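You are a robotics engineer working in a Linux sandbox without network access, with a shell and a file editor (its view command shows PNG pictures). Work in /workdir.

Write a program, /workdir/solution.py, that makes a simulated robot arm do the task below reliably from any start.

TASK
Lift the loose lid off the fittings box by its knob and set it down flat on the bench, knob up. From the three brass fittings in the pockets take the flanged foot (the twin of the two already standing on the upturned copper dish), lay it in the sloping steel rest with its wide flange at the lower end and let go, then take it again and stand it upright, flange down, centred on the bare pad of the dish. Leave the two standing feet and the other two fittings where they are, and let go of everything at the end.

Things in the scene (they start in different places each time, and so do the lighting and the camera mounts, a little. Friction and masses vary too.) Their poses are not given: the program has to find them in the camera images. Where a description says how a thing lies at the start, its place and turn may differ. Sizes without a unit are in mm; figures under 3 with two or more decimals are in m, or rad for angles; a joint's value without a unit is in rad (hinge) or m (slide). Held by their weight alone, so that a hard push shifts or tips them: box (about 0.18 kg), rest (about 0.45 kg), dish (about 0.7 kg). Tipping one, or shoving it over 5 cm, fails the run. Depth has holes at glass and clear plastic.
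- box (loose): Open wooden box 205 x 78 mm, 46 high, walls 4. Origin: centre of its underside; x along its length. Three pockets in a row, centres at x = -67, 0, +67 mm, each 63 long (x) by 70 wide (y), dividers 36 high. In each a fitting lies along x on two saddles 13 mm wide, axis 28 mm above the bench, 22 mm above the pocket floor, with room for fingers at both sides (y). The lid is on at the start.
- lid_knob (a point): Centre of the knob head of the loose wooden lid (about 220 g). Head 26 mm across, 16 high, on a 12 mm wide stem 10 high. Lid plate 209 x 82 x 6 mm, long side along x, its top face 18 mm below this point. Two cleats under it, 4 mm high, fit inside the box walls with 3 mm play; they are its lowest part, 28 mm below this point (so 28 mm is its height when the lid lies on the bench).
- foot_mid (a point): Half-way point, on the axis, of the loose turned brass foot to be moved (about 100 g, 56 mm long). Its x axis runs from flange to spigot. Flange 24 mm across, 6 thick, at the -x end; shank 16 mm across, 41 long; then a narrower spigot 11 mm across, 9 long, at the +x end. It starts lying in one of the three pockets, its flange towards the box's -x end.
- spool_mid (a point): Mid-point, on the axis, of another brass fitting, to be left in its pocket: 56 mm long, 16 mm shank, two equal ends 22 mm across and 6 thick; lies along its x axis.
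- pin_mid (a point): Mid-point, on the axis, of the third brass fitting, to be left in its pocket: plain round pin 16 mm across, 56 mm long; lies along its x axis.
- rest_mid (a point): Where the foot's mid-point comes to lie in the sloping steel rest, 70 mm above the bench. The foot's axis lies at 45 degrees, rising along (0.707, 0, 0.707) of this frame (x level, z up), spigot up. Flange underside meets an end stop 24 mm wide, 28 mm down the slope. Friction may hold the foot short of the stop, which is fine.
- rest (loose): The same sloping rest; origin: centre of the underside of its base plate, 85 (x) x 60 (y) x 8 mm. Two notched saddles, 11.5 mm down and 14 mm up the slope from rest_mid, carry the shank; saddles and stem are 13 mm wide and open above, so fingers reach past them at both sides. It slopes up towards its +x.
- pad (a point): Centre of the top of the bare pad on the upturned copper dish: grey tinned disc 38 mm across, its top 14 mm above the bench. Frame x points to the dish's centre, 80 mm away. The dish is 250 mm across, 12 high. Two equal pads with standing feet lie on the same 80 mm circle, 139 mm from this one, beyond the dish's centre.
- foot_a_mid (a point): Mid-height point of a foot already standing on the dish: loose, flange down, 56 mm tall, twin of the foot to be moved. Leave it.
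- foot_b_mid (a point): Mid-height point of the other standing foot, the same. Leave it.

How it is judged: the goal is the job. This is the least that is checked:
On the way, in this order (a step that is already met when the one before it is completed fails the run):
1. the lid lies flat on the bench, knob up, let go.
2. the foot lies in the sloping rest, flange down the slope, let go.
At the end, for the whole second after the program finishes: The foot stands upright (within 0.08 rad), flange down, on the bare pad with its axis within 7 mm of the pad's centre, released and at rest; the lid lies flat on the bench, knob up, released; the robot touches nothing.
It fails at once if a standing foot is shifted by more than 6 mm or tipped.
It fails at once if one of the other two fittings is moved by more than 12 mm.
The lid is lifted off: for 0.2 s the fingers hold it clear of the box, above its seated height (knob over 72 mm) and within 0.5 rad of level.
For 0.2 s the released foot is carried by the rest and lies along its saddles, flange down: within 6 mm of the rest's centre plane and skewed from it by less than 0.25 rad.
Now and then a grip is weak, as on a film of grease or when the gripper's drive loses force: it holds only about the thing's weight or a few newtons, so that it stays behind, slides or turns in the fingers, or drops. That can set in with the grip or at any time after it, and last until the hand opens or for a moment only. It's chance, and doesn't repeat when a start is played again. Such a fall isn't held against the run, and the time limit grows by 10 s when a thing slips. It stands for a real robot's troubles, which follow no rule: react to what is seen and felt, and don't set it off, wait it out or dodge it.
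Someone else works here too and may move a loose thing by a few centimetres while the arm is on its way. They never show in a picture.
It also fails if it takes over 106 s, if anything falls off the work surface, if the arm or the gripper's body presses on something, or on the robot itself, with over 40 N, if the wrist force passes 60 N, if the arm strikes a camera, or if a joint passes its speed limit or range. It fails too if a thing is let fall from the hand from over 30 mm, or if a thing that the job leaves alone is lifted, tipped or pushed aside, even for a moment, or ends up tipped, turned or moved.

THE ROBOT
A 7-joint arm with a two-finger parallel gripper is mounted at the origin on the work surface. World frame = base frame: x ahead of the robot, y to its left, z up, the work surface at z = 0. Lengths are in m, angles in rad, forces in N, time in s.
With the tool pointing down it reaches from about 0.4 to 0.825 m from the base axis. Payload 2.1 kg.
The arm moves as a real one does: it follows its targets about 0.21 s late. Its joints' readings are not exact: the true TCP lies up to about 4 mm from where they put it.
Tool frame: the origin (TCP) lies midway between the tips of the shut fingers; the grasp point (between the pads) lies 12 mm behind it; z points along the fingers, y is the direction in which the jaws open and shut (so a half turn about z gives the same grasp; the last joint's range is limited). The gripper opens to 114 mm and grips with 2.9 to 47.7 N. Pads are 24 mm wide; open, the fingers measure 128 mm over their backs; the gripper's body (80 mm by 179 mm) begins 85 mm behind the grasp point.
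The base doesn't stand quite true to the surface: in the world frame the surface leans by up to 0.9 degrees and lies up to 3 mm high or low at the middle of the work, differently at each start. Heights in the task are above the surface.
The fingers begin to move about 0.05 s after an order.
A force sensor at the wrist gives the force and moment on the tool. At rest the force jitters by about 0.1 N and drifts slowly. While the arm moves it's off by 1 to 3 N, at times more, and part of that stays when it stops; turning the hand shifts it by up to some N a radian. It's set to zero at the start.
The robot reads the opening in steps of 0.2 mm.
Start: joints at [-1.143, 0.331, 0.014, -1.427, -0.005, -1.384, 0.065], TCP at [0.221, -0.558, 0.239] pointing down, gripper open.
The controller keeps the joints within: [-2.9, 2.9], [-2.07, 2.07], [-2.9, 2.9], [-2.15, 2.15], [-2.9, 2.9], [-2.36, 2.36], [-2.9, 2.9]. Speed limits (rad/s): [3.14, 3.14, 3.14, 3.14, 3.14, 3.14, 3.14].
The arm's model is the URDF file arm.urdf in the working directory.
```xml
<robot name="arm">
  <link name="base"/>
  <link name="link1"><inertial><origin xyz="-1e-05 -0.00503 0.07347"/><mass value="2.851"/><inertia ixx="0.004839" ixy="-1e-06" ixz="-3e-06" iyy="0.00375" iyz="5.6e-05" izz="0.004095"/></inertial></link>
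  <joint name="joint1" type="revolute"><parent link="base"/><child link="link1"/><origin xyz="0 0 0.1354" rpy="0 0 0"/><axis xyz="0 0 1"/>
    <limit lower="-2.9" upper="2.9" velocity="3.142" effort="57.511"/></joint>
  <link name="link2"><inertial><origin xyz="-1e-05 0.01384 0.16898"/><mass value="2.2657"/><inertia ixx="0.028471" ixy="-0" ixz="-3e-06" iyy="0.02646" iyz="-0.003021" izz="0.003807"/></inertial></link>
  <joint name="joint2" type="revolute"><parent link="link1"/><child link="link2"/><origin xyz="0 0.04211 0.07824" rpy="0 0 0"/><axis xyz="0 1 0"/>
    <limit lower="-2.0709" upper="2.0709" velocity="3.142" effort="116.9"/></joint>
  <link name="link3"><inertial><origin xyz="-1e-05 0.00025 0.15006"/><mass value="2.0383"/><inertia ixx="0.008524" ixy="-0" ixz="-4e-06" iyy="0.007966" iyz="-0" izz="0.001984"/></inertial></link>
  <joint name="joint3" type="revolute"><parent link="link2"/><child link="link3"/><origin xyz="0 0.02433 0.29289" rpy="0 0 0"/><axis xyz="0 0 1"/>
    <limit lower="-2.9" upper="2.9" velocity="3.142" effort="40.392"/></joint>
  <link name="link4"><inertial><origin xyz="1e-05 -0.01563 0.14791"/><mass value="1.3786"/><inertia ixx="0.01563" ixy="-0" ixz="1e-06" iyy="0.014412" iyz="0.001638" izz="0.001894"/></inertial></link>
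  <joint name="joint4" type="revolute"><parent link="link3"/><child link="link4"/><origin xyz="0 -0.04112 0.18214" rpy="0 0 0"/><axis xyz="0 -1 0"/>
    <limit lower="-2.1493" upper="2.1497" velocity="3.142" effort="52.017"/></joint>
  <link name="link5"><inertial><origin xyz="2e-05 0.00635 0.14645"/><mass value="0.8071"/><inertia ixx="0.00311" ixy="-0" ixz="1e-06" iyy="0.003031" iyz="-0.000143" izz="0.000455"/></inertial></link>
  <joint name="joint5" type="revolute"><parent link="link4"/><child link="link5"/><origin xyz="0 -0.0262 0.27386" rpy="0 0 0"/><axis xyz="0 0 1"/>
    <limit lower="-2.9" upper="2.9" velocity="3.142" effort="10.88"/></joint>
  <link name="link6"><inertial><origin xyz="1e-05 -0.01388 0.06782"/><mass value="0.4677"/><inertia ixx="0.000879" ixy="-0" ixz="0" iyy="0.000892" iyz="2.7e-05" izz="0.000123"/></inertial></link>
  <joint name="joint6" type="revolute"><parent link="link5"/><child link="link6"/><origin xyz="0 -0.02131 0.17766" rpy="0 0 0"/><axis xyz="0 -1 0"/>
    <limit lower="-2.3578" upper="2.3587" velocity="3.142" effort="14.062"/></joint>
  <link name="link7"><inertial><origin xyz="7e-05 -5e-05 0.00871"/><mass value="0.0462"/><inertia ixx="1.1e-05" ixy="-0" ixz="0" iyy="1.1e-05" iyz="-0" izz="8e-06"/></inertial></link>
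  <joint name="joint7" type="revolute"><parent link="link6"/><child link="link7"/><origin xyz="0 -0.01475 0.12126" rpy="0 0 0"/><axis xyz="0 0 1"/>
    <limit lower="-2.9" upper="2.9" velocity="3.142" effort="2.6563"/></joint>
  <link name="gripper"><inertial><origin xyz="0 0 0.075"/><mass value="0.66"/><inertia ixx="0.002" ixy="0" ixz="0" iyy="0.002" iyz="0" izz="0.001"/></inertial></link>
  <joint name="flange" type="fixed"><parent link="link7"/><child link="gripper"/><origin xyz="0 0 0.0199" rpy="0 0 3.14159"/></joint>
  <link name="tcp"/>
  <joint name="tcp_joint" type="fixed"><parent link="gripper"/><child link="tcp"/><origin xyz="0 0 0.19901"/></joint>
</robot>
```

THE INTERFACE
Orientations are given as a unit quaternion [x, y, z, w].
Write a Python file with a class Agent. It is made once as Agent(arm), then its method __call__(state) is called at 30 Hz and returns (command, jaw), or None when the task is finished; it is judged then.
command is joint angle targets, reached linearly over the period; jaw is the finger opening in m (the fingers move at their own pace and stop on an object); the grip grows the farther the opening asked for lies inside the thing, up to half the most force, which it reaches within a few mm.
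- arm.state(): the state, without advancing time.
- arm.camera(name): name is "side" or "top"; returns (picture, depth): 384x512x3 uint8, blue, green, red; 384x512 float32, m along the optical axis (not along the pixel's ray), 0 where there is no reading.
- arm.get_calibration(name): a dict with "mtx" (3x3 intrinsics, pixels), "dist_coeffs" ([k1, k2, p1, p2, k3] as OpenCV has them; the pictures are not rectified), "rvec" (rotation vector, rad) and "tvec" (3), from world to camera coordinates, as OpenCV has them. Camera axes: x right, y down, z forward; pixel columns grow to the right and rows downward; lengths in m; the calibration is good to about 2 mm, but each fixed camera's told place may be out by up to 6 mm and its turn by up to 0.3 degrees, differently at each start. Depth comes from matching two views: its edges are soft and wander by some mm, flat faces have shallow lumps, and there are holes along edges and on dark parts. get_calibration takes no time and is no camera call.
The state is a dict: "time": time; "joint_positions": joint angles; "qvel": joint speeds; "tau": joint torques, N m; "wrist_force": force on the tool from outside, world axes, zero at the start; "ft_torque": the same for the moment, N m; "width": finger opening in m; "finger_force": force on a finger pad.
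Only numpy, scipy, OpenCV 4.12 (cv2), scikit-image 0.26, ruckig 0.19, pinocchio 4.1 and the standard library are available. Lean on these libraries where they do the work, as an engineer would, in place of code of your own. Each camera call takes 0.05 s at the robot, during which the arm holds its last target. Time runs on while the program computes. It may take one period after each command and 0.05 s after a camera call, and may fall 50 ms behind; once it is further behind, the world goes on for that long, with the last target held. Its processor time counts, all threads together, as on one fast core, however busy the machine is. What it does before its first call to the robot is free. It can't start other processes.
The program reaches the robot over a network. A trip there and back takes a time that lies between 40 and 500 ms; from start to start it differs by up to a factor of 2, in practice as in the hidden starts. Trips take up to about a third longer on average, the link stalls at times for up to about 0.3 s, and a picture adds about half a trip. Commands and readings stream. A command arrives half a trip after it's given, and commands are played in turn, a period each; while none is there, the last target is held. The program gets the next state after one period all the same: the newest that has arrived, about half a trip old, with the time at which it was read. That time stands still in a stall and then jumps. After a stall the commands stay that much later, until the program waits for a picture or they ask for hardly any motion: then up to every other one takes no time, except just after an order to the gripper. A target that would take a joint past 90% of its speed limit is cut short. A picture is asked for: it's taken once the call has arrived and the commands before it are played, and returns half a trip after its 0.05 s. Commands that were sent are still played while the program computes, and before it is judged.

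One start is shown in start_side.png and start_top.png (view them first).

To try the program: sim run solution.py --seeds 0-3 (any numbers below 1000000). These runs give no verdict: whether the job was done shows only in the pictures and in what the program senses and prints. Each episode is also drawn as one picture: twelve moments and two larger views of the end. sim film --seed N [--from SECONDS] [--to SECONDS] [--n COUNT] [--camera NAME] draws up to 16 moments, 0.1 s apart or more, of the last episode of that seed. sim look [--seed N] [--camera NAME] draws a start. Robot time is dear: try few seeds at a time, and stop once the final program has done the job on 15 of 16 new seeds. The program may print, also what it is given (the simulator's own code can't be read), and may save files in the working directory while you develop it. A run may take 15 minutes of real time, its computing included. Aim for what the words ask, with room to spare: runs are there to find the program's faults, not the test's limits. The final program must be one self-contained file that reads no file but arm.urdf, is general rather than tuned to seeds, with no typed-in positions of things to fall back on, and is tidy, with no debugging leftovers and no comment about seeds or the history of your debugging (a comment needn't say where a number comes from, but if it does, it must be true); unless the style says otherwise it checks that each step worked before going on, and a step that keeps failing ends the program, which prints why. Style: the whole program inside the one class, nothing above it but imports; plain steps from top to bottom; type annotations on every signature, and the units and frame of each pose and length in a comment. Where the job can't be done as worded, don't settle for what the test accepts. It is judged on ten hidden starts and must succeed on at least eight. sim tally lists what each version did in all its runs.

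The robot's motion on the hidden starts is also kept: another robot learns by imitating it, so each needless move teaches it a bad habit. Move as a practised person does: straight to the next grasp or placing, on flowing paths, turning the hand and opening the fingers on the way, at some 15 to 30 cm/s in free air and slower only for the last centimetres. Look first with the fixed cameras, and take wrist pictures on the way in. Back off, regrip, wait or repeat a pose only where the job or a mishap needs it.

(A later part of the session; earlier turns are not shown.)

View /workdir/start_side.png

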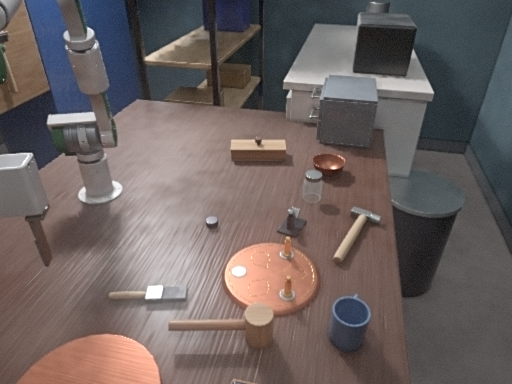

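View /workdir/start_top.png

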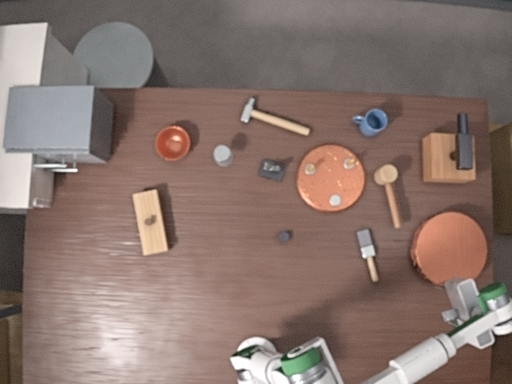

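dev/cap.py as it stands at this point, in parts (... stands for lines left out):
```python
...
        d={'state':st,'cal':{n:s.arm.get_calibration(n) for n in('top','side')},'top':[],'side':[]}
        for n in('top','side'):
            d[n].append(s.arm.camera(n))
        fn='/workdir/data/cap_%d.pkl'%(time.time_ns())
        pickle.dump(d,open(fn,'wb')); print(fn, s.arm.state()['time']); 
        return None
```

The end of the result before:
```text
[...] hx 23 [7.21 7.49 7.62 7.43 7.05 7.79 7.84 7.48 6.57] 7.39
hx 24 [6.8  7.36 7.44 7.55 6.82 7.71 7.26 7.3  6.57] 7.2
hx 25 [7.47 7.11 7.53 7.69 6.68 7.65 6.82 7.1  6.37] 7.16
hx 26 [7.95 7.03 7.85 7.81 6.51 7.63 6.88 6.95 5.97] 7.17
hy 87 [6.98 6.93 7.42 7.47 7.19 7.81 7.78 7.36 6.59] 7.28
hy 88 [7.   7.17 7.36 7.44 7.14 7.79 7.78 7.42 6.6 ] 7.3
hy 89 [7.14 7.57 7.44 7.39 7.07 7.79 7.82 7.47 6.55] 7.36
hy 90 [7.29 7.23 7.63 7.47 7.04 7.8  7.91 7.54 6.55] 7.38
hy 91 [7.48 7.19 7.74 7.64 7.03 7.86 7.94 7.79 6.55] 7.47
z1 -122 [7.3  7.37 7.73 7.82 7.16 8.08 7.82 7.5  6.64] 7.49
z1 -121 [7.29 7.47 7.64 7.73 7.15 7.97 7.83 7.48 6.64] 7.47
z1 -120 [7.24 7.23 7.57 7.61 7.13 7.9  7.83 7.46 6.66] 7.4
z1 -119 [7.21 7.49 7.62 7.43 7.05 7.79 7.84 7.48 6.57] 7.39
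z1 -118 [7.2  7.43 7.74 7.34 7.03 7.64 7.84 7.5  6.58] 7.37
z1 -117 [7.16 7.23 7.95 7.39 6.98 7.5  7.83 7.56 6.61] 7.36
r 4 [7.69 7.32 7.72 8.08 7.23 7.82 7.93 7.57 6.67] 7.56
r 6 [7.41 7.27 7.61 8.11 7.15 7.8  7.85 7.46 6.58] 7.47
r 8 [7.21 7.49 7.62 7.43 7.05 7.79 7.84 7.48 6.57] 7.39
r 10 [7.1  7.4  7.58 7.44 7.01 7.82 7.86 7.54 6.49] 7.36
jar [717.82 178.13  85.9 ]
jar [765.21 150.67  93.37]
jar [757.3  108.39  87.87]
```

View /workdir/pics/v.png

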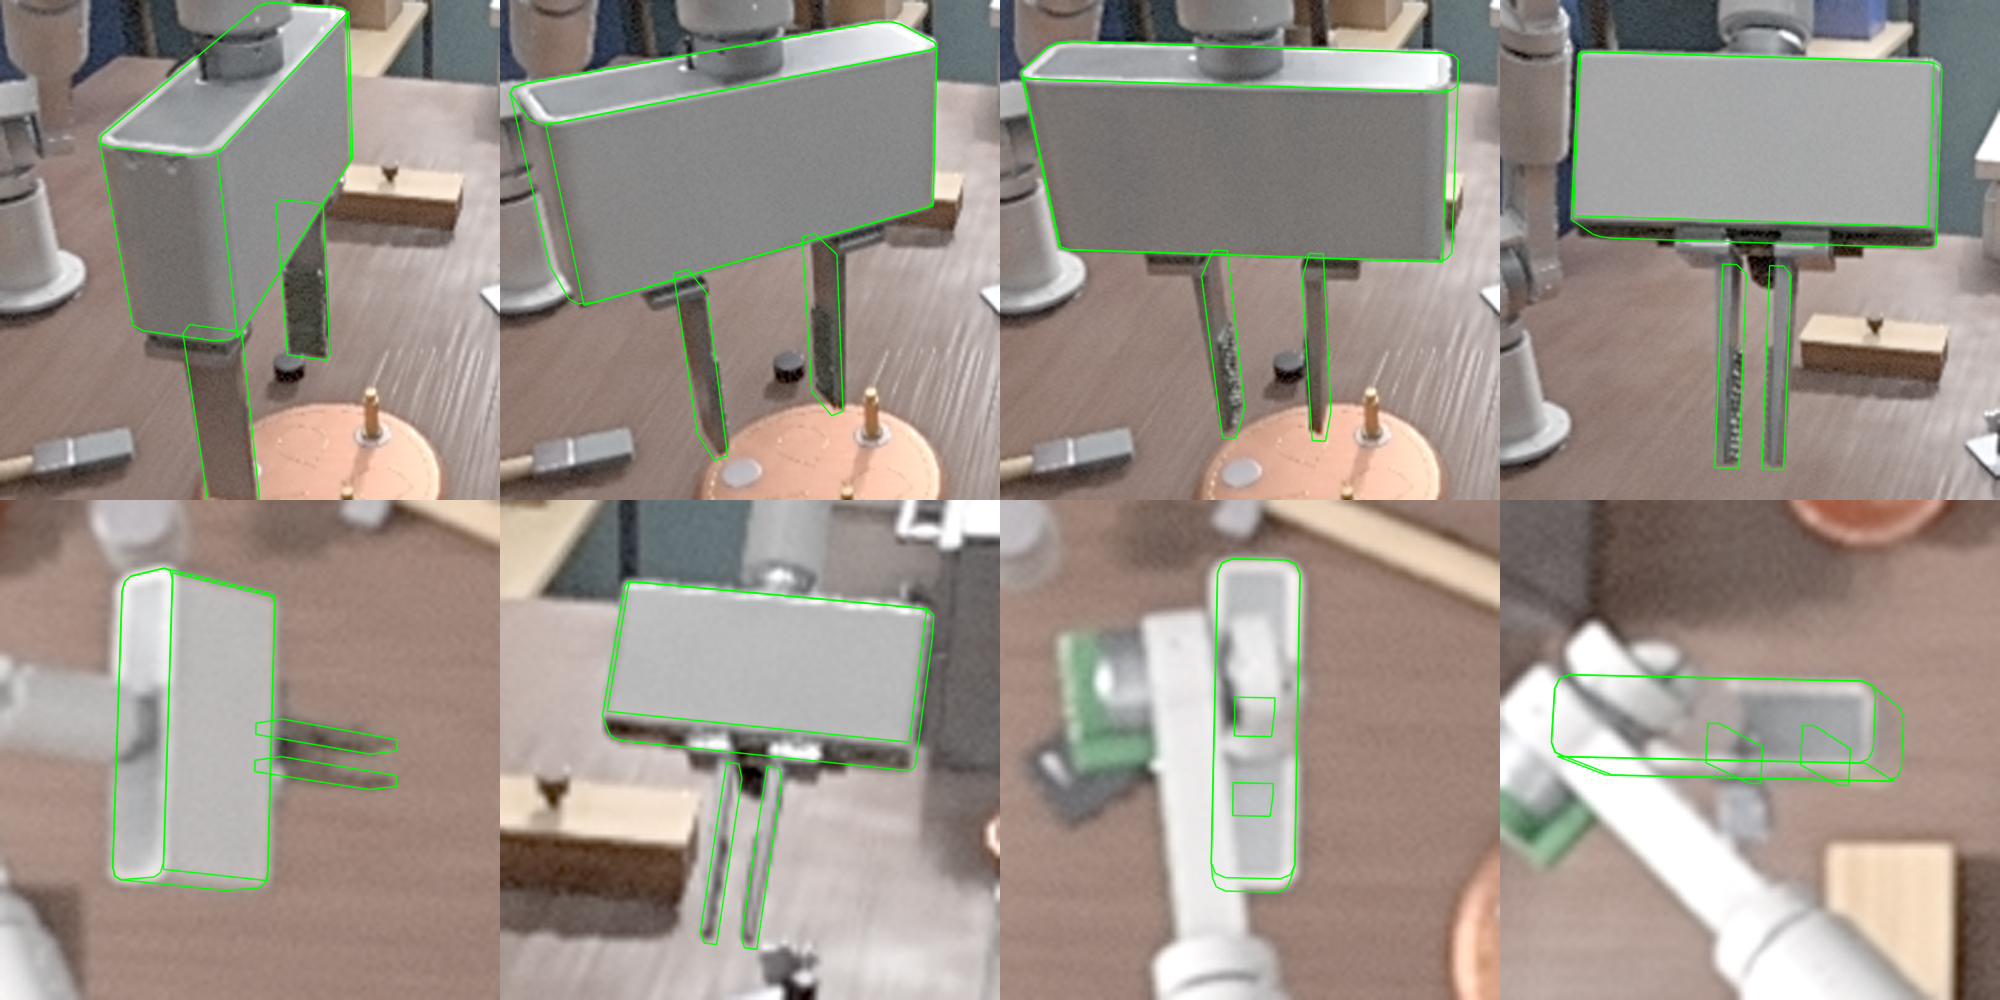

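```bash
cd /workdir; cat > solution.py <<'E'
import itertools
from collections.abc import Callable, Generator, Sequence
from typing import Any

import cv2
import numpy as np
import pinocchio as pin
from scipy.ndimage import convolve1d
from scipy.spatial.transform import Rotation


class Agent:
    Steps = Generator[tuple[np.ndarray, float], None, Any]
    Model = Callable[[np.ndarray, np.ndarray], list[np.ndarray]]
    Window = tuple[slice, slice]

    RATE = 30
    FAST, NEAR, CREEP = 0.28, 0.09, 0.015
    TURN = 1.2
    TRAVEL = 0.125
    MIDDLE = np.array([0.55, 0.0, 0.0])
    CELL = 0.004
    BOTH = ("top", "side")
    HX, HY, Z0, Z1, RAD, RIM = 25, 87.5, 119, 199, 10, 6

    def __init__(self, arm: Any) -> None:
        cv2.setNumThreads(1)
        self.arm = arm
        self.robot = pin.buildModelFromUrdf("arm.urdf")
        self.robot_data = self.robot.createData()
        self.tcp = self.robot.getFrameId("tcp")
        self.cams = {name: self.set_up_camera(arm.get_calibration(name)) for name in self.BOTH}
        self.base = np.eye(4)
        self.steps = self.job()

    def __call__(self, state: dict[str, Any]) -> tuple[np.ndarray, float] | None:
        self.state = state
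        try:
            return next(self.steps, None)
        except RuntimeError as why:
            self.say(f"giving up: {why}")
            return None

    def say(self, text: str) -> None:
        print(f"{self.state['time']:5.1f} s  {text}")

    def job(self) -> Steps:
        self.survey()
        self.jaw = 0.06
        yield from self.move((self.shifted(self.lid, z=0.115), self.FAST))
        yield from self.look()
        self.sight_hand()
        self.lid, seen = self.find_again(self.lid_model, self.lid)
        self.say(f"lid {self.lid.round(4)} {seen:.2f}")
        spot = self.lid_spot(self.lid)
        grasp = self.shifted(self.lid, z=0.058)
        yield from self.move((self.shifted(grasp, z=0.035), self.NEAR), (grasp, self.NEAR))
        yield from self.grip()
        down = self.shifted(spot, z=0.016)
        yield from self.move((self.shifted(grasp, z=0.015), self.NEAR), (self.shifted(grasp, z=0.04), self.FAST), (self.shifted(down, z=0.082), self.FAST), (self.shifted(down, z=0.03), self.FAST), (self.shifted(down, z=0.006), self.NEAR))
        yield from self.touch_down(self.shifted(down, z=-0.005), 3.0)
        self.say(f"touch {(self.pose - down).round(4)}")
        yield from self.release(0.045)
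        yield from self.look()
        self.jaw = 0.036
        yield from self.move((self.shifted(down, z=0.075), self.FAST), (self.shifted(self.lid, z=0.075), self.FAST))
        yield from self.look()
        self.sight_hand()
        self.jaw = 0.016
        yield from self.move((self.shifted(self.lid, z=0.125), self.FAST), (self.shifted(self.rest + [0, 0, 0.07, 0, -0.61], z=0.05), self.FAST))
        yield from self.look()
        self.sight_hand()
        yield from self.move((self.pose + [0, 0, 0.02, 0, 0], self.FAST), (self.pad + [0, 0, 0.09, -1.3, -0.44], self.FAST))
        yield from self.look()
        self.sight_hand()

    def survey(self) -> None:
        self.take_pictures()
        levellings = [self.level(name) for name in self.BOTH]
        self.base = pin.SE3.Interpolate(*map(pin.SE3, levellings), 0.5).homogeneous
        lid, rest, pad, self.dish = self.detect()
        things = [(self.lid_model, lid, 0.2), (self.rest_model, rest, 0.2), (self.pad_model, pad, 0.0)]
        seen = {name: [] for name in self.BOTH}
        for model, pose, turn in things:
            for name in self.BOTH:
                pose, _ = self.search(model, [pose], self.grid(0.008 if name == "top" else 0.026), [name])
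                pose = self.fit(model, pose, [0.02, 0.02, 0, turn, 0], [name])
                seen[name].append(pose)
        top, side = (np.array(seen[name]) for name in self.BOTH)
        middle = (top + side) / 2
        self.register("top", top, middle)
        self.register("side", side, middle)
        self.lid, self.rest, self.pad = (
            self.fit(model, pose, [0.02, 0.02, 0, turn, 0]) for (model, _, turn), pose in zip(things, middle))
        self.map_bench()
        self.joints = self.state["joint_positions"].copy()
        hand = self.hand_frame(self.joints)
        self.pose = np.r_[hand[:3, 3], np.arctan2(hand[1, 0], hand[0, 0]), 0.0]

    def map_bench(self) -> None:
        self.floor, layers = self.chart(0.0)
        self.heights = np.abs(layers[..., 3])
        points = self.cloud("side")
        points = points[cv2.erode((cv2.medianBlur(points[..., 2], 5) > 0.008).astype(np.uint8), np.ones((2, 2))) > 0]
        cells = np.round((points[:, 1::-1] - self.floor[0, 0, 1::-1]) / self.CELL).astype(int)
        inside = ((cells >= 0) & (cells < self.heights.shape)).all(1)
        np.maximum.at(self.heights, tuple(cells[inside].T), points[inside, 2])

    def lid_spot(self, box: np.ndarray) -> np.ndarray:
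        taken = cv2.morphologyEx((self.heights > 0.009).astype(np.uint8), cv2.MORPH_OPEN, np.ones((2, 2)))
        local = (self.floor - box[:3]) @ self.frame(box)[:3, :3]
        taken[(np.abs(local[..., 0]) < 0.105) & (np.abs(local[..., 1]) < 0.042)] = 1
        for thing, radius in ((self.rest, 0.09), (self.dish, 0.16)):
            taken[np.linalg.norm(self.floor - thing[:3], axis=2) < radius] = 1
        tall = cv2.morphologyEx((self.heights > 0.1).astype(np.uint8), cv2.MORPH_OPEN, np.ones((2, 2)))
        reach = np.linalg.norm(self.floor, axis=2)
        usable = (cv2.distanceTransform(1 - tall, cv2.DIST_L2, 3) * self.CELL > 0.13) & (reach > 0.43) & (reach < 0.77)
        cost = np.linalg.norm(self.floor - box[:3], axis=2)
        eye = self.cams["top"]["pose"][:3, 3]
        for share, height, radius in ((1.0, 0.17, 0.11), (1.0, 0.36, 0.12), (0.8, 0.45, 0.12), (0.6, 0.55, 0.12)):
            arm = self.floor * share + [0, 0, height]
            shade = (eye + (arm - eye) * (eye[2] - 0.03) / (eye[2] - height) - box[:3]) @ self.frame(box)[:3, :3]
            cost += 0.15 * (np.hypot((np.abs(shade[..., 0]) - 0.09).clip(0), shade[..., 1]) < radius)
        options = []
        for turn in (0.0, -0.3, 0.3, -0.6, 0.6):
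            x, y = self.turned_cells(0.16, box[3] + turn)
            footprint = ((np.abs(x) < 0.13) & (np.abs(y) < 0.067)).astype(np.float32)
            free = usable & (cv2.filter2D(taken.astype(np.float32), -1, footprint) < 0.5)
            if free.any():
                best = cost[free].argmin()
                options.append((cost[free][best] + 0.1 * abs(turn), np.r_[self.floor[free][best], box[3] + turn, 0]))
        if not options:
            raise RuntimeError("no free place on the bench for the lid")
        return min(options, key=lambda option: option[0])[1]

    # Motion

    def hand_frame(self, joints: np.ndarray) -> np.ndarray:
        pin.framesForwardKinematics(self.robot, self.robot_data, joints)
        return self.base @ self.robot_data.oMf[self.tcp].homogeneous @ np.diag([1.0, -1, -1, 1])

    def solve(self, pose: np.ndarray, joints: np.ndarray) -> np.ndarray:
        goal, joints, used = self.frame(pose), joints.copy(), [0, 1, 3, 4, 5, 6]
        for _ in range(4):
            hand = self.hand_frame(joints)
            error = np.array([goal[:3, 3] - hand[:3, 3], pin.log3(goal[:3, :3] @ hand[:3, :3].T)])
            jacobian = pin.computeFrameJacobian(
                self.robot, self.robot_data, joints, self.tcp, pin.LOCAL_WORLD_ALIGNED)[:, used]
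            joints[used] += np.linalg.solve(
                jacobian.T @ jacobian + 1e-4 * np.eye(6), jacobian.T @ (error @ self.base[:3, :3]).ravel())
        return joints

    def command(self, pose: np.ndarray) -> tuple[np.ndarray, float]:
        self.pose, self.joints = pose, self.solve(pose, self.joints)
        return self.joints, self.jaw

    def move(self, *legs: tuple[np.ndarray, float]) -> Steps:
        poses = np.array([self.pose] + [pose for pose, _ in legs])
        hops = np.diff(poses, axis=0)
        spans = np.maximum(np.linalg.norm(hops[:, :3], axis=1) / [speed for _, speed in legs],
                           np.linalg.norm(hops[:, 3:], axis=1) / self.TURN)
        times = np.r_[0, np.cumsum(spans + 1e-6)] * self.RATE
        ticks = np.arange(-5, times[-1] + 6)
        path = np.column_stack([np.interp(ticks, times, column) for column in poses.T])
        blend = np.hanning(15)
        for pose in convolve1d(path, blend / blend.sum(), axis=0, mode="nearest"):
            yield self.command(pose)
        self.pose = poses[-1]

    def hold(self, seconds: float) -> Steps:
        for _ in range(round(seconds * self.RATE)):
            yield self.command(self.pose)

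    def settle(self, within: float) -> Steps:
        for _ in range(2 * self.RATE):
            if np.linalg.norm(self.hand_frame(self.state["joint_positions"])[:3, 3] - self.pose[:3]) < within:
                return
            yield self.command(self.pose)

    def touch_down(self, limit: np.ndarray, force: float) -> Steps:
        yield from self.settle(0.002)
        start, before = self.pose, self.state["wrist_force"]
        length = np.linalg.norm(limit[:3] - start[:3])
        way = (limit[:3] - start[:3]) / length
        for tick in range(1, round((length / self.CREEP + 0.5) * self.RATE)):
            yield self.command(start + (limit - start) * min(1, tick * self.CREEP / self.RATE / length))
            if (before - self.state["wrist_force"]) @ way > force:
                self.pose = np.r_[self.hand_frame(self.state["joint_positions"])[:3, 3], start[3:]]
                return True
        return False

    def grip(self) -> Steps:
        yield from self.settle(0.003)
        self.jaw = 0.0
        for _ in range(2 * self.RATE):
            yield self.command(self.pose)
            if self.state["finger_force"] > 15:
                break
        self.say(f"grip {self.state['width']:.4f} {self.state['finger_force']:.1f} {self.state['wrist_force'].round(1)}")

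    def release(self, opening: float) -> Steps:
        self.jaw = opening
        for _ in range(2 * self.RATE):
            yield self.command(self.pose)
            if self.state["width"] > opening - 0.012:
                break

    # Geometry

    @staticmethod
    def frame(pose: np.ndarray) -> np.ndarray:
        matrix = np.eye(4)
        matrix[:3, :3], matrix[:3, 3] = pin.rpy.rpyToMatrix(0.0, float(pose[4]), float(pose[3])), pose[:3]
        return matrix

    def shifted(self, pose: np.ndarray, x: float = 0.0, z: float = 0.0) -> np.ndarray:
        return np.r_[self.frame(pose)[:3] @ [x, 0, z, 1], pose[3:]]

    @staticmethod
    def placed(frame: np.ndarray, parts: Sequence[np.ndarray]) -> list[np.ndarray]:
        return [part @ frame[:3, :3].T + frame[:3, 3] for part in parts]

    @staticmethod
    def block(x: Sequence[float], y: Sequence[float], z: Sequence[float]) -> np.ndarray:
        return np.array(list(itertools.product(x, y, z))) / 1000

    @staticmethod
    def drum(radius: float, z: Sequence[float]) -> np.ndarray:
        rim = radius * np.exp(2j * np.pi * np.arange(14) / 14)
        return np.vstack([np.column_stack([rim.real, rim.imag, np.full(14, level)]) for level in z]) / 1000

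    @staticmethod
    def grid(radius: float, height: float = 0.0, step: float = 0.002) -> np.ndarray:
        across, up = (np.arange(-span, span + step / 2, step) for span in (radius, height))
        return np.stack(np.meshgrid(across, across, up), -1).reshape(-1, 3)

    def turned_cells(self, radius: float, yaw: float) -> tuple[np.ndarray, np.ndarray]:
        ticks = np.arange(-round(radius / self.CELL), round(radius / self.CELL) + 1) * self.CELL
        cells = (ticks + 1j * ticks[:, None]) * np.exp(-1j * yaw)
        return cells.real, cells.imag

    # Models

    def lid_model(self, pose: np.ndarray, eye: np.ndarray) -> list[np.ndarray]:
        return self.placed(self.frame(pose), [
            self.drum(13, (64, 76)), self.block((-104.5, 104.5), (-41, 41), (52,)),
            self.block((-104, 104), (-40, 40), (0, 52))])

    def rest_model(self, pose: np.ndarray, eye: np.ndarray) -> list[np.ndarray]:
        saddles, stop = self.placed(self.frame(np.array([0, 0, 0.07, 0, -np.pi / 4])), [
            self.block((-15, 17), (-6.5, 6.5), (-16, -5)), self.block((-32, -28), (-12, 12), (-17, 10))])
        return self.placed(self.frame(pose), [
            saddles, self.block((23,), (-6.5, 6.5), (8, 58)), self.block((2, 23), (-6.5, 6.5), (8, 55)), stop,
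            self.block((-42.5, 42.5), (-30, 30), (8,)), self.block((-42.5, 42.5), (-30, 30), (0, 8))])

    def pad_model(self, pose: np.ndarray, eye: np.ndarray) -> list[np.ndarray]:
        return self.placed(self.frame(pose), [self.drum(19, (14,))])

    def body_model(self, hand: np.ndarray, eye: np.ndarray) -> list[np.ndarray]:
        def slab(inset: float, z: Sequence[float]) -> np.ndarray:
            x, y, r = self.HX - self.RAD, self.HY - self.RAD, self.RAD - inset
            return np.vstack([self.block((-x - r * c, x + r * c), (-y - r * s, y + r * s), z)
                              for c, s in ((1, 0), (0.74, 0.74), (0, 1))])

        view = (eye - hand[:3, 3]) @ hand[:3, :3] * 1000
        parts = [slab(self.RIM, (self.Z1,)), slab(0, (self.Z1,))] if view[2] > self.Z1 + 20 else []
        if abs(view[0]) > self.HX + 20:
            parts.append(self.block((np.sign(view[0]) * self.HX,), (5 - self.HY, self.HY - 5), (self.Z0, self.Z1)))
        return self.placed(hand, parts + [slab(0, (self.Z0, self.Z1))])

    # Cameras

    @staticmethod
    def set_up_camera(calibration: dict[str, np.ndarray]) -> dict[str, Any]:
        lens = calibration["mtx"]
        to_camera = pin.SE3(cv2.Rodrigues(calibration["rvec"])[0], np.ravel(calibration["tvec"]))
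        rows, columns = np.mgrid[:384, :512]
        rays = np.dstack([columns, rows, np.ones_like(rows)]) @ np.linalg.inv(lens).T
        maps = cv2.initUndistortRectifyMap(lens, calibration["dist_coeffs"], None, lens, (512, 384), cv2.CV_32FC1)
        return {"lens": lens, "pose": to_camera.inverse().homogeneous, "rays": rays.astype(np.float32),
                "maps": maps, "gain": 1.0}

    def take_pictures(self) -> None:
        for name, cam in self.cams.items():
            picture, depth = self.arm.camera(name)
            cam["state"] = self.arm.state()
            picture = cv2.remap(picture, *cam["maps"], cv2.INTER_CUBIC).astype(np.float32)
            cam["colour"] = cv2.cvtColor(picture, cv2.COLOR_BGR2YCrCb)
            cam["colour"][..., 0] = cv2.GaussianBlur(cam["colour"][..., 0], (0, 0), 0.5)
            cam["depth"] = cv2.remap(depth, *cam["maps"], cv2.INTER_NEAREST)

    def look(self) -> Steps:
        yield from self.hold(0.2)
        self.take_pictures()
        self.state = self.arm.state()

    def project(self, name: str, points: np.ndarray) -> np.ndarray:
        cam = self.cams[name]
        local = (points - cam["pose"][:3, 3]) @ (cam["pose"][:3, :3] @ cam["lens"].T)
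        return local[..., :2] / local[..., 2:]

    def cloud(self, name: str) -> np.ndarray:
        cam = self.cams[name]
        points = cv2.transform(cam["rays"] * (cam["depth"] * cam["gain"])[..., None], cam["pose"][:3])
        points[cam["depth"] == 0] = 0
        return points

    def level(self, name: str) -> np.ndarray:
        points = self.cloud(name)
        across = np.dstack([points[..., :2] - self.MIDDLE[:2], np.ones(points.shape[:2])])
        area = (np.abs(points - self.MIDDLE) < (0.32, 0.6, 0.035)).all(2)
        bare = area
        for limit in (0.016, 0.008, 0.005, 0.005):
            plane = np.linalg.lstsq(across[bare][::5], points[bare][::5, 2], rcond=None)[0]
            height = (points[..., 2] - across @ plane).clip(-0.02, 0.02)
            things = cv2.dilate((cv2.blur(height, (9, 9)) > limit).astype(np.uint8), np.ones((7, 7)))
            bare = area & (things == 0) & (np.abs(height) < 0.015)
        levelling = np.eye(4)
        levelling[:3, :3] = Rotation.align_vectors([0, 0, 1], [-plane[0], -plane[1], 1])[0].as_matrix()
        levelling[:3, 3] = self.MIDDLE - levelling[:3, :3] @ (self.MIDDLE + [0, 0, plane[2]])
        self.cams[name]["pose"] = levelling @ self.cams[name]["pose"]
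        return levelling

    def register(self, name: str, seen: np.ndarray, agreed: np.ndarray) -> None:
        factor, shift = np.polyfit(seen[:, :2] @ [1, 1j], agreed[:, :2] @ [1, 1j], 1)
        cam = self.cams[name]
        cam["pose"][:3, 3] *= abs(factor)
        cam["pose"] = self.frame(np.array([shift.real, shift.imag, 0, np.angle(factor), 0])) @ cam["pose"]
        cam["gain"] = float(abs(factor))

    # Finding things

    def chart(self, height: float) -> tuple[np.ndarray, np.ndarray]:
        x, y = np.meshgrid(np.arange(0.1, 1.0, self.CELL), np.arange(-0.8, 0.8, self.CELL))
        cells = np.dstack([x, y, np.full(x.shape, height)])
        layers = np.dstack([self.cams["top"]["colour"], cv2.medianBlur(self.cloud("top")[..., 2], 3)])
        return cells, cv2.remap(layers, self.project("top", cells).astype(np.float32), None, cv2.INTER_LINEAR)

    def match(self, cells: np.ndarray, patterns: Sequence[tuple[np.ndarray, Callable[..., np.ndarray]]],
              radius: float, yaws: Sequence[float]) -> np.ndarray:
        border = round(radius / self.CELL)
        cells = cells[border:-border, border:-border]
        reach = np.hypot(cells[..., 0], cells[..., 1])
        best, pose = -1.0, None
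        for yaw in yaws:
            score = 1.0 * ((reach > 0.33) & (reach < 0.86) & (np.abs(cells[..., 1]) < 0.6))
            for layer, shape in patterns:
                template = cv2.GaussianBlur(shape(*self.turned_cells(radius, yaw)).astype(np.float32), (0, 0), 0.8)
                score *= cv2.matchTemplate(np.ascontiguousarray(layer), template, cv2.TM_CCOEFF_NORMED).clip(0)
            if score.max() > best:
                best, pose = score.max(), np.r_[cells.reshape(-1, 3)[score.argmax(), :2], 0, yaw, 0]
        return pose

    def detect(self) -> tuple[np.ndarray, np.ndarray, np.ndarray, np.ndarray]:
        def oblong(length: float, width: float) -> Callable[..., np.ndarray]:
            return lambda x, y: (np.abs(x) < length / 2) & (np.abs(y) < width / 2)

        def disc(x: np.ndarray, y: np.ndarray) -> np.ndarray:
            return np.hypot(x, y) < 0.12

        yaws = np.radians(np.arange(-90, 90, 10))
        cells, layers = self.chart(0.052)
        plate = oblong(0.209, 0.082)
        lid = self.match(cells, [(layers[..., 0], plate), (layers[..., 3].clip(0, 0.06), plate)], 0.12, yaws)
        cells, layers = self.chart(0.01)
        warmth, height = layers[..., 1] - layers[..., 2], layers[..., 3].clip(0, 0.07)
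        rest = self.match(cells, [(-warmth, oblong(0.085, 0.06)), (height, oblong(0.056, 0.022))], 0.056, yaws - np.pi / 2)
        dish = self.match(cells, [(warmth, disc), (height, disc)], 0.14, [0.0])
        ring = np.abs(np.linalg.norm(cells[..., :2] - dish[:2], axis=2) - 0.08) < 0.012
        pad = np.r_[cells[ring][cv2.GaussianBlur(warmth, (0, 0), 2.5)[ring].argmin(), :2], 0, 0, 0]
        return lid, rest, pad, dish

    def fill(self, name: str, part: np.ndarray, window: Window) -> np.ndarray:
        corners = cv2.convexHull(self.project(name, part).astype(np.float32))[:, 0]
        sides = np.roll(corners, -1, 0) - corners
        sides /= np.linalg.norm(sides, axis=1, keepdims=True) + 1e-9
        rows, columns = (index.astype(np.float32) for index in np.ogrid[window])
        (x, y), (along_x, along_y) = corners.T[..., None, None], sides.T[..., None, None]
        return ((along_x * (rows - y) - along_y * (columns - x)).min(0) + 0.5).clip(0, 1)

    def draw(self, name: str, parts: Sequence[np.ndarray], window: Window) -> np.ndarray:
        layers, uncovered = [], 1.0
        for part in parts:
            layers.append(uncovered * self.fill(name, part, window))
            uncovered = uncovered - layers[-1]
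        return cv2.GaussianBlur(np.dstack(layers + [uncovered]), (0, 0), 0.95)

    def window(self, name: str, parts: Sequence[np.ndarray]) -> Window:
        pixels = self.project(name, np.vstack(parts))
        low = (pixels.min(0) - 6).clip(0, (510, 382)).astype(int)
        high = (pixels.max(0) + 8).clip(2, (512, 384)).astype(int)
        return np.s_[low[1]:high[1], low[0]:high[0]]

    def in_view(self, name: str, parts: Sequence[np.ndarray], window: Window, layers: np.ndarray,
                covers: Sequence[np.ndarray]) -> np.ndarray:
        cam = self.cams[name]
        nearest = ((np.vstack(parts) - cam["pose"][:3, 3]) @ cam["pose"][:3, 2]).min()
        depth = cam["depth"][window]
        hidden = cv2.morphologyEx(((depth > 0) & (depth < nearest - 0.03)).astype(np.uint8), cv2.MORPH_OPEN, np.ones((2, 2)))
        for cover in covers:
            hidden[self.fill(name, cover, window) > 0.5] = 1
        near = cv2.dilate((layers[..., -1] < 0.5).astype(np.uint8), np.ones((9, 9)))
        return (near > 0) & (cv2.dilate(hidden, np.ones((5, 5))) == 0)

    def search(self, model: Model, poses: Sequence[np.ndarray], shifts: np.ndarray, names: Sequence[str] = BOTH,
               covers: Sequence[np.ndarray] = ()) -> tuple[np.ndarray, float]:
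        best, found = -1.0, None
        for pose in poses:
            scores, weight = np.zeros(len(shifts)), 1e-9
            for name in names:
                parts = model(pose, self.cams[name]["pose"][:3, 3])
                window = self.window(name, parts)
                layers = self.draw(name, parts, window)
                used = self.in_view(name, parts, window, layers, covers)
                share = (1 - layers[used][:, -1]).sum() / ((1 - layers[..., -1]).sum() + 1e-9)
                if share < 0.2:
                    continue
                centre = np.vstack(parts).mean(0)
                moves = self.project(name, centre + shifts) - self.project(name, centre)
                margin = int(np.abs(moves).max()) + 2
                rows, columns = (np.arange(span.start - margin, span.stop + margin) for span in window)
                picture = self.cams[name]["colour"].take(rows, 0, mode="clip").take(columns, 1, mode="clip")
                channels = cv2.split((picture - picture.mean((0, 1))) * np.float32([1, 2.5, 2.5]))
                values, axes = np.linalg.eigh(layers[used].T @ layers[used] + 0.005 * np.eye(layers.shape[2]))
                basis = cv2.split(((layers * used[..., None]) @ (axes / np.sqrt(values))).astype(np.float32))
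                mask = used.astype(np.float32)
                flat = sum(cv2.matchTemplate(channel, mask, cv2.TM_CCORR) ** 2 for channel in channels) / mask.sum()
                total = cv2.matchTemplate(sum(channel ** 2 for channel in channels), mask, cv2.TM_CCORR)
                explained = sum(cv2.matchTemplate(channel, layer, cv2.TM_CCORR) ** 2 for channel in channels for layer in basis)
                score = (explained - flat) / (total - flat + 30 * mask.sum())
                scores += share * cv2.remap(score, (moves + margin)[None].astype(np.float32), None, cv2.INTER_LINEAR)[0]
                weight += share
            if scores.max() / weight > best:
                best, found = scores.max() / weight, pose + np.r_[shifts[scores.argmax()], 0, 0]
        return found, best

    def fit(self, model: Model, start: np.ndarray, spread: Sequence[float], names: Sequence[str] = BOTH,
            covers: Sequence[np.ndarray] = ()) -> np.ndarray:
        pose, free = np.array(start, float), np.flatnonzero(spread)
        prior = np.diag(np.array(spread)[free] ** -2.0)
        for _ in range(8):
            normal, pull = prior.copy(), prior @ (start - pose)[free]
            for name in names:
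                eye = self.cams[name]["pose"][:3, 3]
                parts = model(pose, eye)
                window = self.window(name, parts)
                picture, layers = self.cams[name]["colour"][window], self.draw(name, parts, window)
                used = self.in_view(name, parts, window, layers, covers)
                if used.sum() < 30:
                    continue
                shares, mean = layers[used], picture[used].mean(0)
                unmix = np.linalg.solve(shares.T @ shares + 0.05 * np.eye(shares.shape[1]), shares.T)
                colours = unmix @ (picture[used] - mean) + mean
                rest = np.dstack([picture - layers @ colours, np.ones(used.shape)]).astype(np.float32)
                shading = np.stack([cv2.GaussianBlur(rest * ((layer > 0.85) & used)[..., None], (0, 0), 3)[used]
                                    for layer in cv2.split(layers)], 1)
                colours = colours + shading[..., :3] / (shading[..., 3:] + 0.02)
                misfit = picture[used] - np.einsum("nk,nkc->nc", shares, colours)
                slopes = np.stack([
                    np.einsum("nk,nkc->nc", self.draw(name, model(pose + nudge, eye), window)[used] - shares, colours)
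                    / nudge.sum() for nudge in np.diag([3e-4, 3e-4, 3e-4, 5e-3, 5e-3])[free]], 2)
                slopes -= np.tensordot(shares, np.tensordot(unmix, slopes, 1), 1)
                edge = misfit[shares.max(1) < 0.9]
                whiten = np.linalg.inv(np.linalg.cholesky(edge.T @ edge / (len(edge) + 1) + np.eye(3)))
                misfit, slopes = misfit @ whiten.T, (whiten @ slopes).reshape(-1, len(free))
                weighted = slopes.T * np.repeat(1 / (8 + 1.3 * (misfit ** 2).sum(1)), 3)
                normal += weighted @ slopes
                pull += weighted @ misfit.ravel()
            step = np.linalg.solve(normal, pull)
            pose[free] += 1.3 * step
            if step @ normal @ step < 0.1:
                break
        return pose

    def find_again(self, model: Model, pose: np.ndarray, turns: bool = True) -> tuple[np.ndarray, float]:
        poses = [pose + [0, 0, 0, turn, 0] for turn in ((-0.15, 0, 0.15) if turns else (0,))]
        pose, score = self.search(model, poses, self.grid(0.06), covers=self.hand_covers())
        return self.fit(model, pose, [0.02, 0.02, 0, 0.2 * turns, 0], covers=self.hand_covers()), score

    def hand_covers(self) -> list[np.ndarray]:
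        half = self.state["width"] * 500
        return self.placed(self.hand_frame(self.state["joint_positions"]), [
            self.block((-12, 12), (side * half, side * (half + 8)), (0, 110)) for side in (-1, 1)]
            + [self.block((-26, 26), (-90, 90), (105, 200))])

    def sight_hand(self) -> None:
        def model(shift: np.ndarray, eye: np.ndarray) -> list[np.ndarray]:
            return self.body_model(self.frame(shift) @ hand, eye)

        hand = self.hand_frame(self.state["joint_positions"])
        wrist = self.placed(hand, [self.drum(24, (199, 340))])
        shift, score = self.search(model, [np.zeros(5)], self.grid(0.012, 0.008), covers=wrist)
        shift = self.fit(model, shift, [0.01, 0.01, 0.01, 0, 0], covers=wrist)
        self.base[:3, 3] += shift[:3]
        self.pose = self.pose + shift
        self.say(f"hand {(shift[:3] * 1000).round(1)} {score:.2f}")
E
cat > dev/rec.py <<'E'

import pickle as _p, time as _t
_A=Agent
class _Arm:
    def __init__(s,arm): s.arm=arm; s.calls=[]
    def get_calibration(s,n): return s.arm.get_calibration(n)
    def camera(s,n):
        r=s.arm.camera(n); s.calls.append(('cam',n,r)); return r
    def state(s):
        r=s.arm.state(); s.calls.append(('state',r)); return r
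class Agent(_A):
    def __init__(s,arm): super().__init__(_Arm(arm))
    def __call__(s,st):
        s.arm.calls.append(('tick',st))
        try: r=super().__call__(st)
        except Exception:
            import traceback; print(traceback.format_exc()); r=None
        if r is not None: s.arm.calls.append(('cmd',r[0].copy(),r[1],s.pose.copy(),s.base.copy()))
        else:
            fn='/workdir/data/cap_%d.pkl'%_t.time_ns(); _p.dump({'cal':{n:s.arm.get_calibration(n) for n in s.BOTH},'calls':s.arm.calls},open(fn,'wb')); print(fn)
        return r
E
cat > dev/go.sh <<'E'
cd /workdir; cat solution.py dev/rec.py > dev/recorded.py; python dev/run.py dev/recorded.py $1 ${2:-r} | grep -v -e 'data/cap_' -e 'printed:' | sed 's/(forces smoothed.*limit)//'
E
cat > dev/off.py <<'E'
import sys,pickle,time,numpy as np,cv2
sys.path.insert(0,'/workdir')
from solution import Agent
np.set_printoptions(precision=3,suppress=True,linewidth=200)
class Fake:
    def __init__(s,cal): s.cal=cal
    def get_calibration(s,n): return s.cal[n]
    def camera(s,n): return s.pics[n]
    def state(s): return s.st
def start(i):
    d=pickle.load(open(f'/workdir/data/s{i}.pkl','rb')); f=Fake(d['cal']); f.pics={n:d[n][0] for n in('top','side')}; f.st=d['state']; a=Agent(f); a.state=f.st; return a
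def looks(fn):
    d=pickle.load(open(f'/workdir/data/{fn}.pkl','rb')); L=[]; c=d['calls']; cmd=None
    for k,x in enumerate(c):
        if x[0]=='cmd': cmd=x
        if x[0]=='cam':
            if x[1]=='top': L.append({'pics':{},'cmd':cmd})
            L[-1]['pics'][x[1]]=x[2]
            if c[k+1][0]=='state': L[-1]['st']=c[k+1][1]; L[-1]['st_'+x[1]]=c[k+1][1]
    return d,L
def load(a,l):
    a.arm.pics=l['pics']; a.arm.st=a.state=l.get('st',a.arm.st if hasattr(a.arm,'st') else None); a.take_pictures()
def episode(fn):
    d,L=looks(fn); a=Agent(Fake(d['cal'])); L[0]['st']=d['calls'][0][1]; load(a,L[0]); a.survey(); return a,L,d
def crop(a,n,centre,r,size,parts=(),gam=.7):
    c=a.project(n,np.array(centre[:3])).round(); k=size/(2*r+1); b=cv2.cvtColor(a.cams[n]['colour'],cv2.COLOR_YCrCb2BGR).clip(0,255).astype(np.uint8)
    im=cv2.resize((255*(cv2.getRectSubPix(b,(2*r+1,2*r+1),tuple(c))/255.)**gam).astype(np.uint8),(size,size),interpolation=cv2.INTER_CUBIC)
    for P in parts: cv2.polylines(im,[cv2.convexHull((((a.project(n,P)-c+r+.5)*k-.5)*16).astype(np.int32))],True,(0,255,0),1,cv2.LINE_AA,4)
    return im
def sheet(ims,cols,fn='v'):
    ims=list(ims)+[ims[0]*0]*(-len(ims)%cols); cv2.imwrite(f'/workdir/pics/{fn}.png',np.vstack([np.hstack(ims[i:i+cols]) for i in range(0,len(ims),cols)]))
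eye=lambda a,n:a.cams[n]['pose'][:3,3]
E
cat > dev/t.py <<'E'
from off import *
ims=[]
for i in range(20):
    a=start(i); t=time.process_time(); a.survey(); t1=time.process_time(); sp=a.lid_spot(a.lid)
    print(i,a.lid,a.rest,a.pad,sp,round(a.cams['top']['gain'],4),round(t1-t,2),round(time.process_time()-t1,2))
    ims.append(crop(a,'top',[.55,.2,0],140,400,a.lid_model(sp-[0,0,.042,0,0],0)[1:2]+a.rest_model(a.rest,0)[4:5]+a.pad_model(a.pad,0),1))
sheet(ims,5)
E
export OMP_NUM_THREADS=1; python dev/t.py
```

View /workdir/pics/v.png

```text
0 [ 0.432  0.288  0.    -0.045  0.   ] [ 0.486 -0.092  0.    -2.053  0.   ] [ 0.45  -0.367  0.     0.     0.   ] [ 0.456  0.42   0.    -0.045  0.   ] 1.0032 0.26 0.04
1 [ 0.576  0.269  0.    -0.106  0.   ] [ 0.648  0.082  0.    -1.127  0.   ] [ 0.485 -0.376  0.     0.     0.   ] [ 0.484  0.416  0.    -0.106  0.   ] 1.0042 0.25 0.04
2 [ 0.609  0.325  0.    -0.14   0.   ] [ 0.575 -0.068  0.    -1.915  0.   ] [ 0.62  -0.303  0.     0.     0.   ] [ 0.568  0.164  0.    -0.14   0.   ] 1.0011 0.25 0.04
3 [0.408 0.304 0.    0.021 0.   ] [ 0.623  0.091  0.    -0.932  0.   ] [ 0.399 -0.278  0.     0.     0.   ] [0.284 0.436 0.    0.021 0.   ] 0.9968 0.24 0.04
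4 [ 0.543  0.389  0.    -0.137  0.   ] [ 0.64  -0.01   0.    -1.332  0.   ] [ 0.494 -0.309  0.     0.     0.   ] [ 0.52   0.536  0.    -0.137  0.   ] 1.0017 0.23 0.04
5 [ 0.448  0.29   0.    -0.041  0.   ] [ 0.584  0.011  0.    -1.908  0.   ] [ 0.58  -0.338  0.     0.     0.   ] [ 0.312  0.428  0.    -0.041  0.   ] 0.9964 0.22 0.04
6 [ 0.624  0.219  0.    -0.322  0.   ] [ 0.632 -0.07   0.    -1.698  0.   ] [ 0.463 -0.349  0.     0.     0.   ] [ 0.628  0.356  0.    -0.322  0.   ] 0.9984 0.23 0.03
7 [ 0.471  0.25   0.    -0.101  0.   ] [ 0.573  0.13   0.    -1.561  0.   ] [ 0.511 -0.201  0.     0.     0.   ] [ 0.548  0.396  0.    -0.401  0.   ] 0.9971 0.24 0.04
8 [0.508 0.384 0.    0.087 0.   ] [ 0.572 -0.08   0.    -1.456  0.   ] [ 0.515 -0.354  0.     0.     0.   ] [0.488 0.52  0.    0.087 0.   ] 0.9991 0.22 0.04
9 [ 0.586  0.203  0.    -0.221  0.   ] [ 0.623  0.024  0.    -1.681  0.   ] [ 0.455 -0.214  0.     0.     0.   ] [ 0.536  0.344  0.    -0.221  0.   ] 0.9997 0.24 0.04
10 [ 0.617  0.369  0.    -0.114  0.   ] [ 0.597  0.055  0.    -1.291  0.   ] [ 0.43  -0.142  0.     0.     0.   ] [0.52  0.2   0.    0.186 0.   ] 1.0003 0.24 0.04
11 [ 0.431  0.209  0.    -0.405  0.   ] [ 0.471  0.055  0.    -1.359  0.   ] [ 0.387 -0.199  0.     0.     0.   ] [ 0.488  0.328  0.    -0.405  0.   ] 0.9986 0.24 0.04
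12 [ 0.542  0.448  0.    -0.172  0.   ] [ 0.655  0.026  0.    -1.421  0.   ] [ 0.64  -0.211  0.     0.     0.   ] [ 0.52   0.256  0.    -0.172  0.   ] 1.0053 0.23 0.04
13 [ 0.52   0.217  0.    -0.288  0.   ] [ 0.71   0.11   0.    -1.187  0.   ] [ 0.481 -0.253  0.     0.     0.   ] [ 0.556  0.344  0.    -0.288  0.   ] 1.0031 0.23 0.03
14 [0.593 0.374 0.    0.106 0.   ] [ 0.501  0.128  0.    -1.494  0.   ] [ 0.552 -0.177  0.     0.     0.   ] [0.536 0.504 0.    0.106 0.   ] 0.9992 0.24 0.04
15 [ 0.479  0.418  0.    -0.061  0.   ] [ 0.639  0.112  0.    -1.609  0.   ] [ 0.591 -0.234  0.     0.     0.   ] [ 0.48   0.56   0.    -0.061  0.   ] 1.0006 0.27 0.04
16 [ 0.465  0.263  0.    -0.09   0.   ] [ 0.585  0.1    0.    -1.003  0.   ] [ 0.585 -0.272  0.     0.     0.   ] [ 0.464  0.404  0.    -0.09   0.   ] 1.002 0.26 0.04
17 [ 0.487  0.311  0.    -0.003  0.   ] [ 0.465 -0.08   0.    -2.103  0.   ] [ 0.437 -0.387  0.     0.     0.   ] [ 0.488  0.448  0.    -0.003  0.   ] 1.0006 0.24 0.04
18 [0.479 0.39  0.    0.066 0.   ] [ 0.646  0.103  0.    -1.859  0.   ] [ 0.523 -0.329  0.     0.     0.   ] [0.396 0.204 0.    0.366 0.   ] 1.003 0.24 0.04
19 [ 0.504  0.343  0.    -0.269  0.   ] [ 0.47   0.053  0.    -1.964  0.   ] [ 0.584 -0.28   0.     0.     0.   ] [ 0.332  0.516  0.    -0.269  0.   ] 0.9973 0.26 0.04
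```

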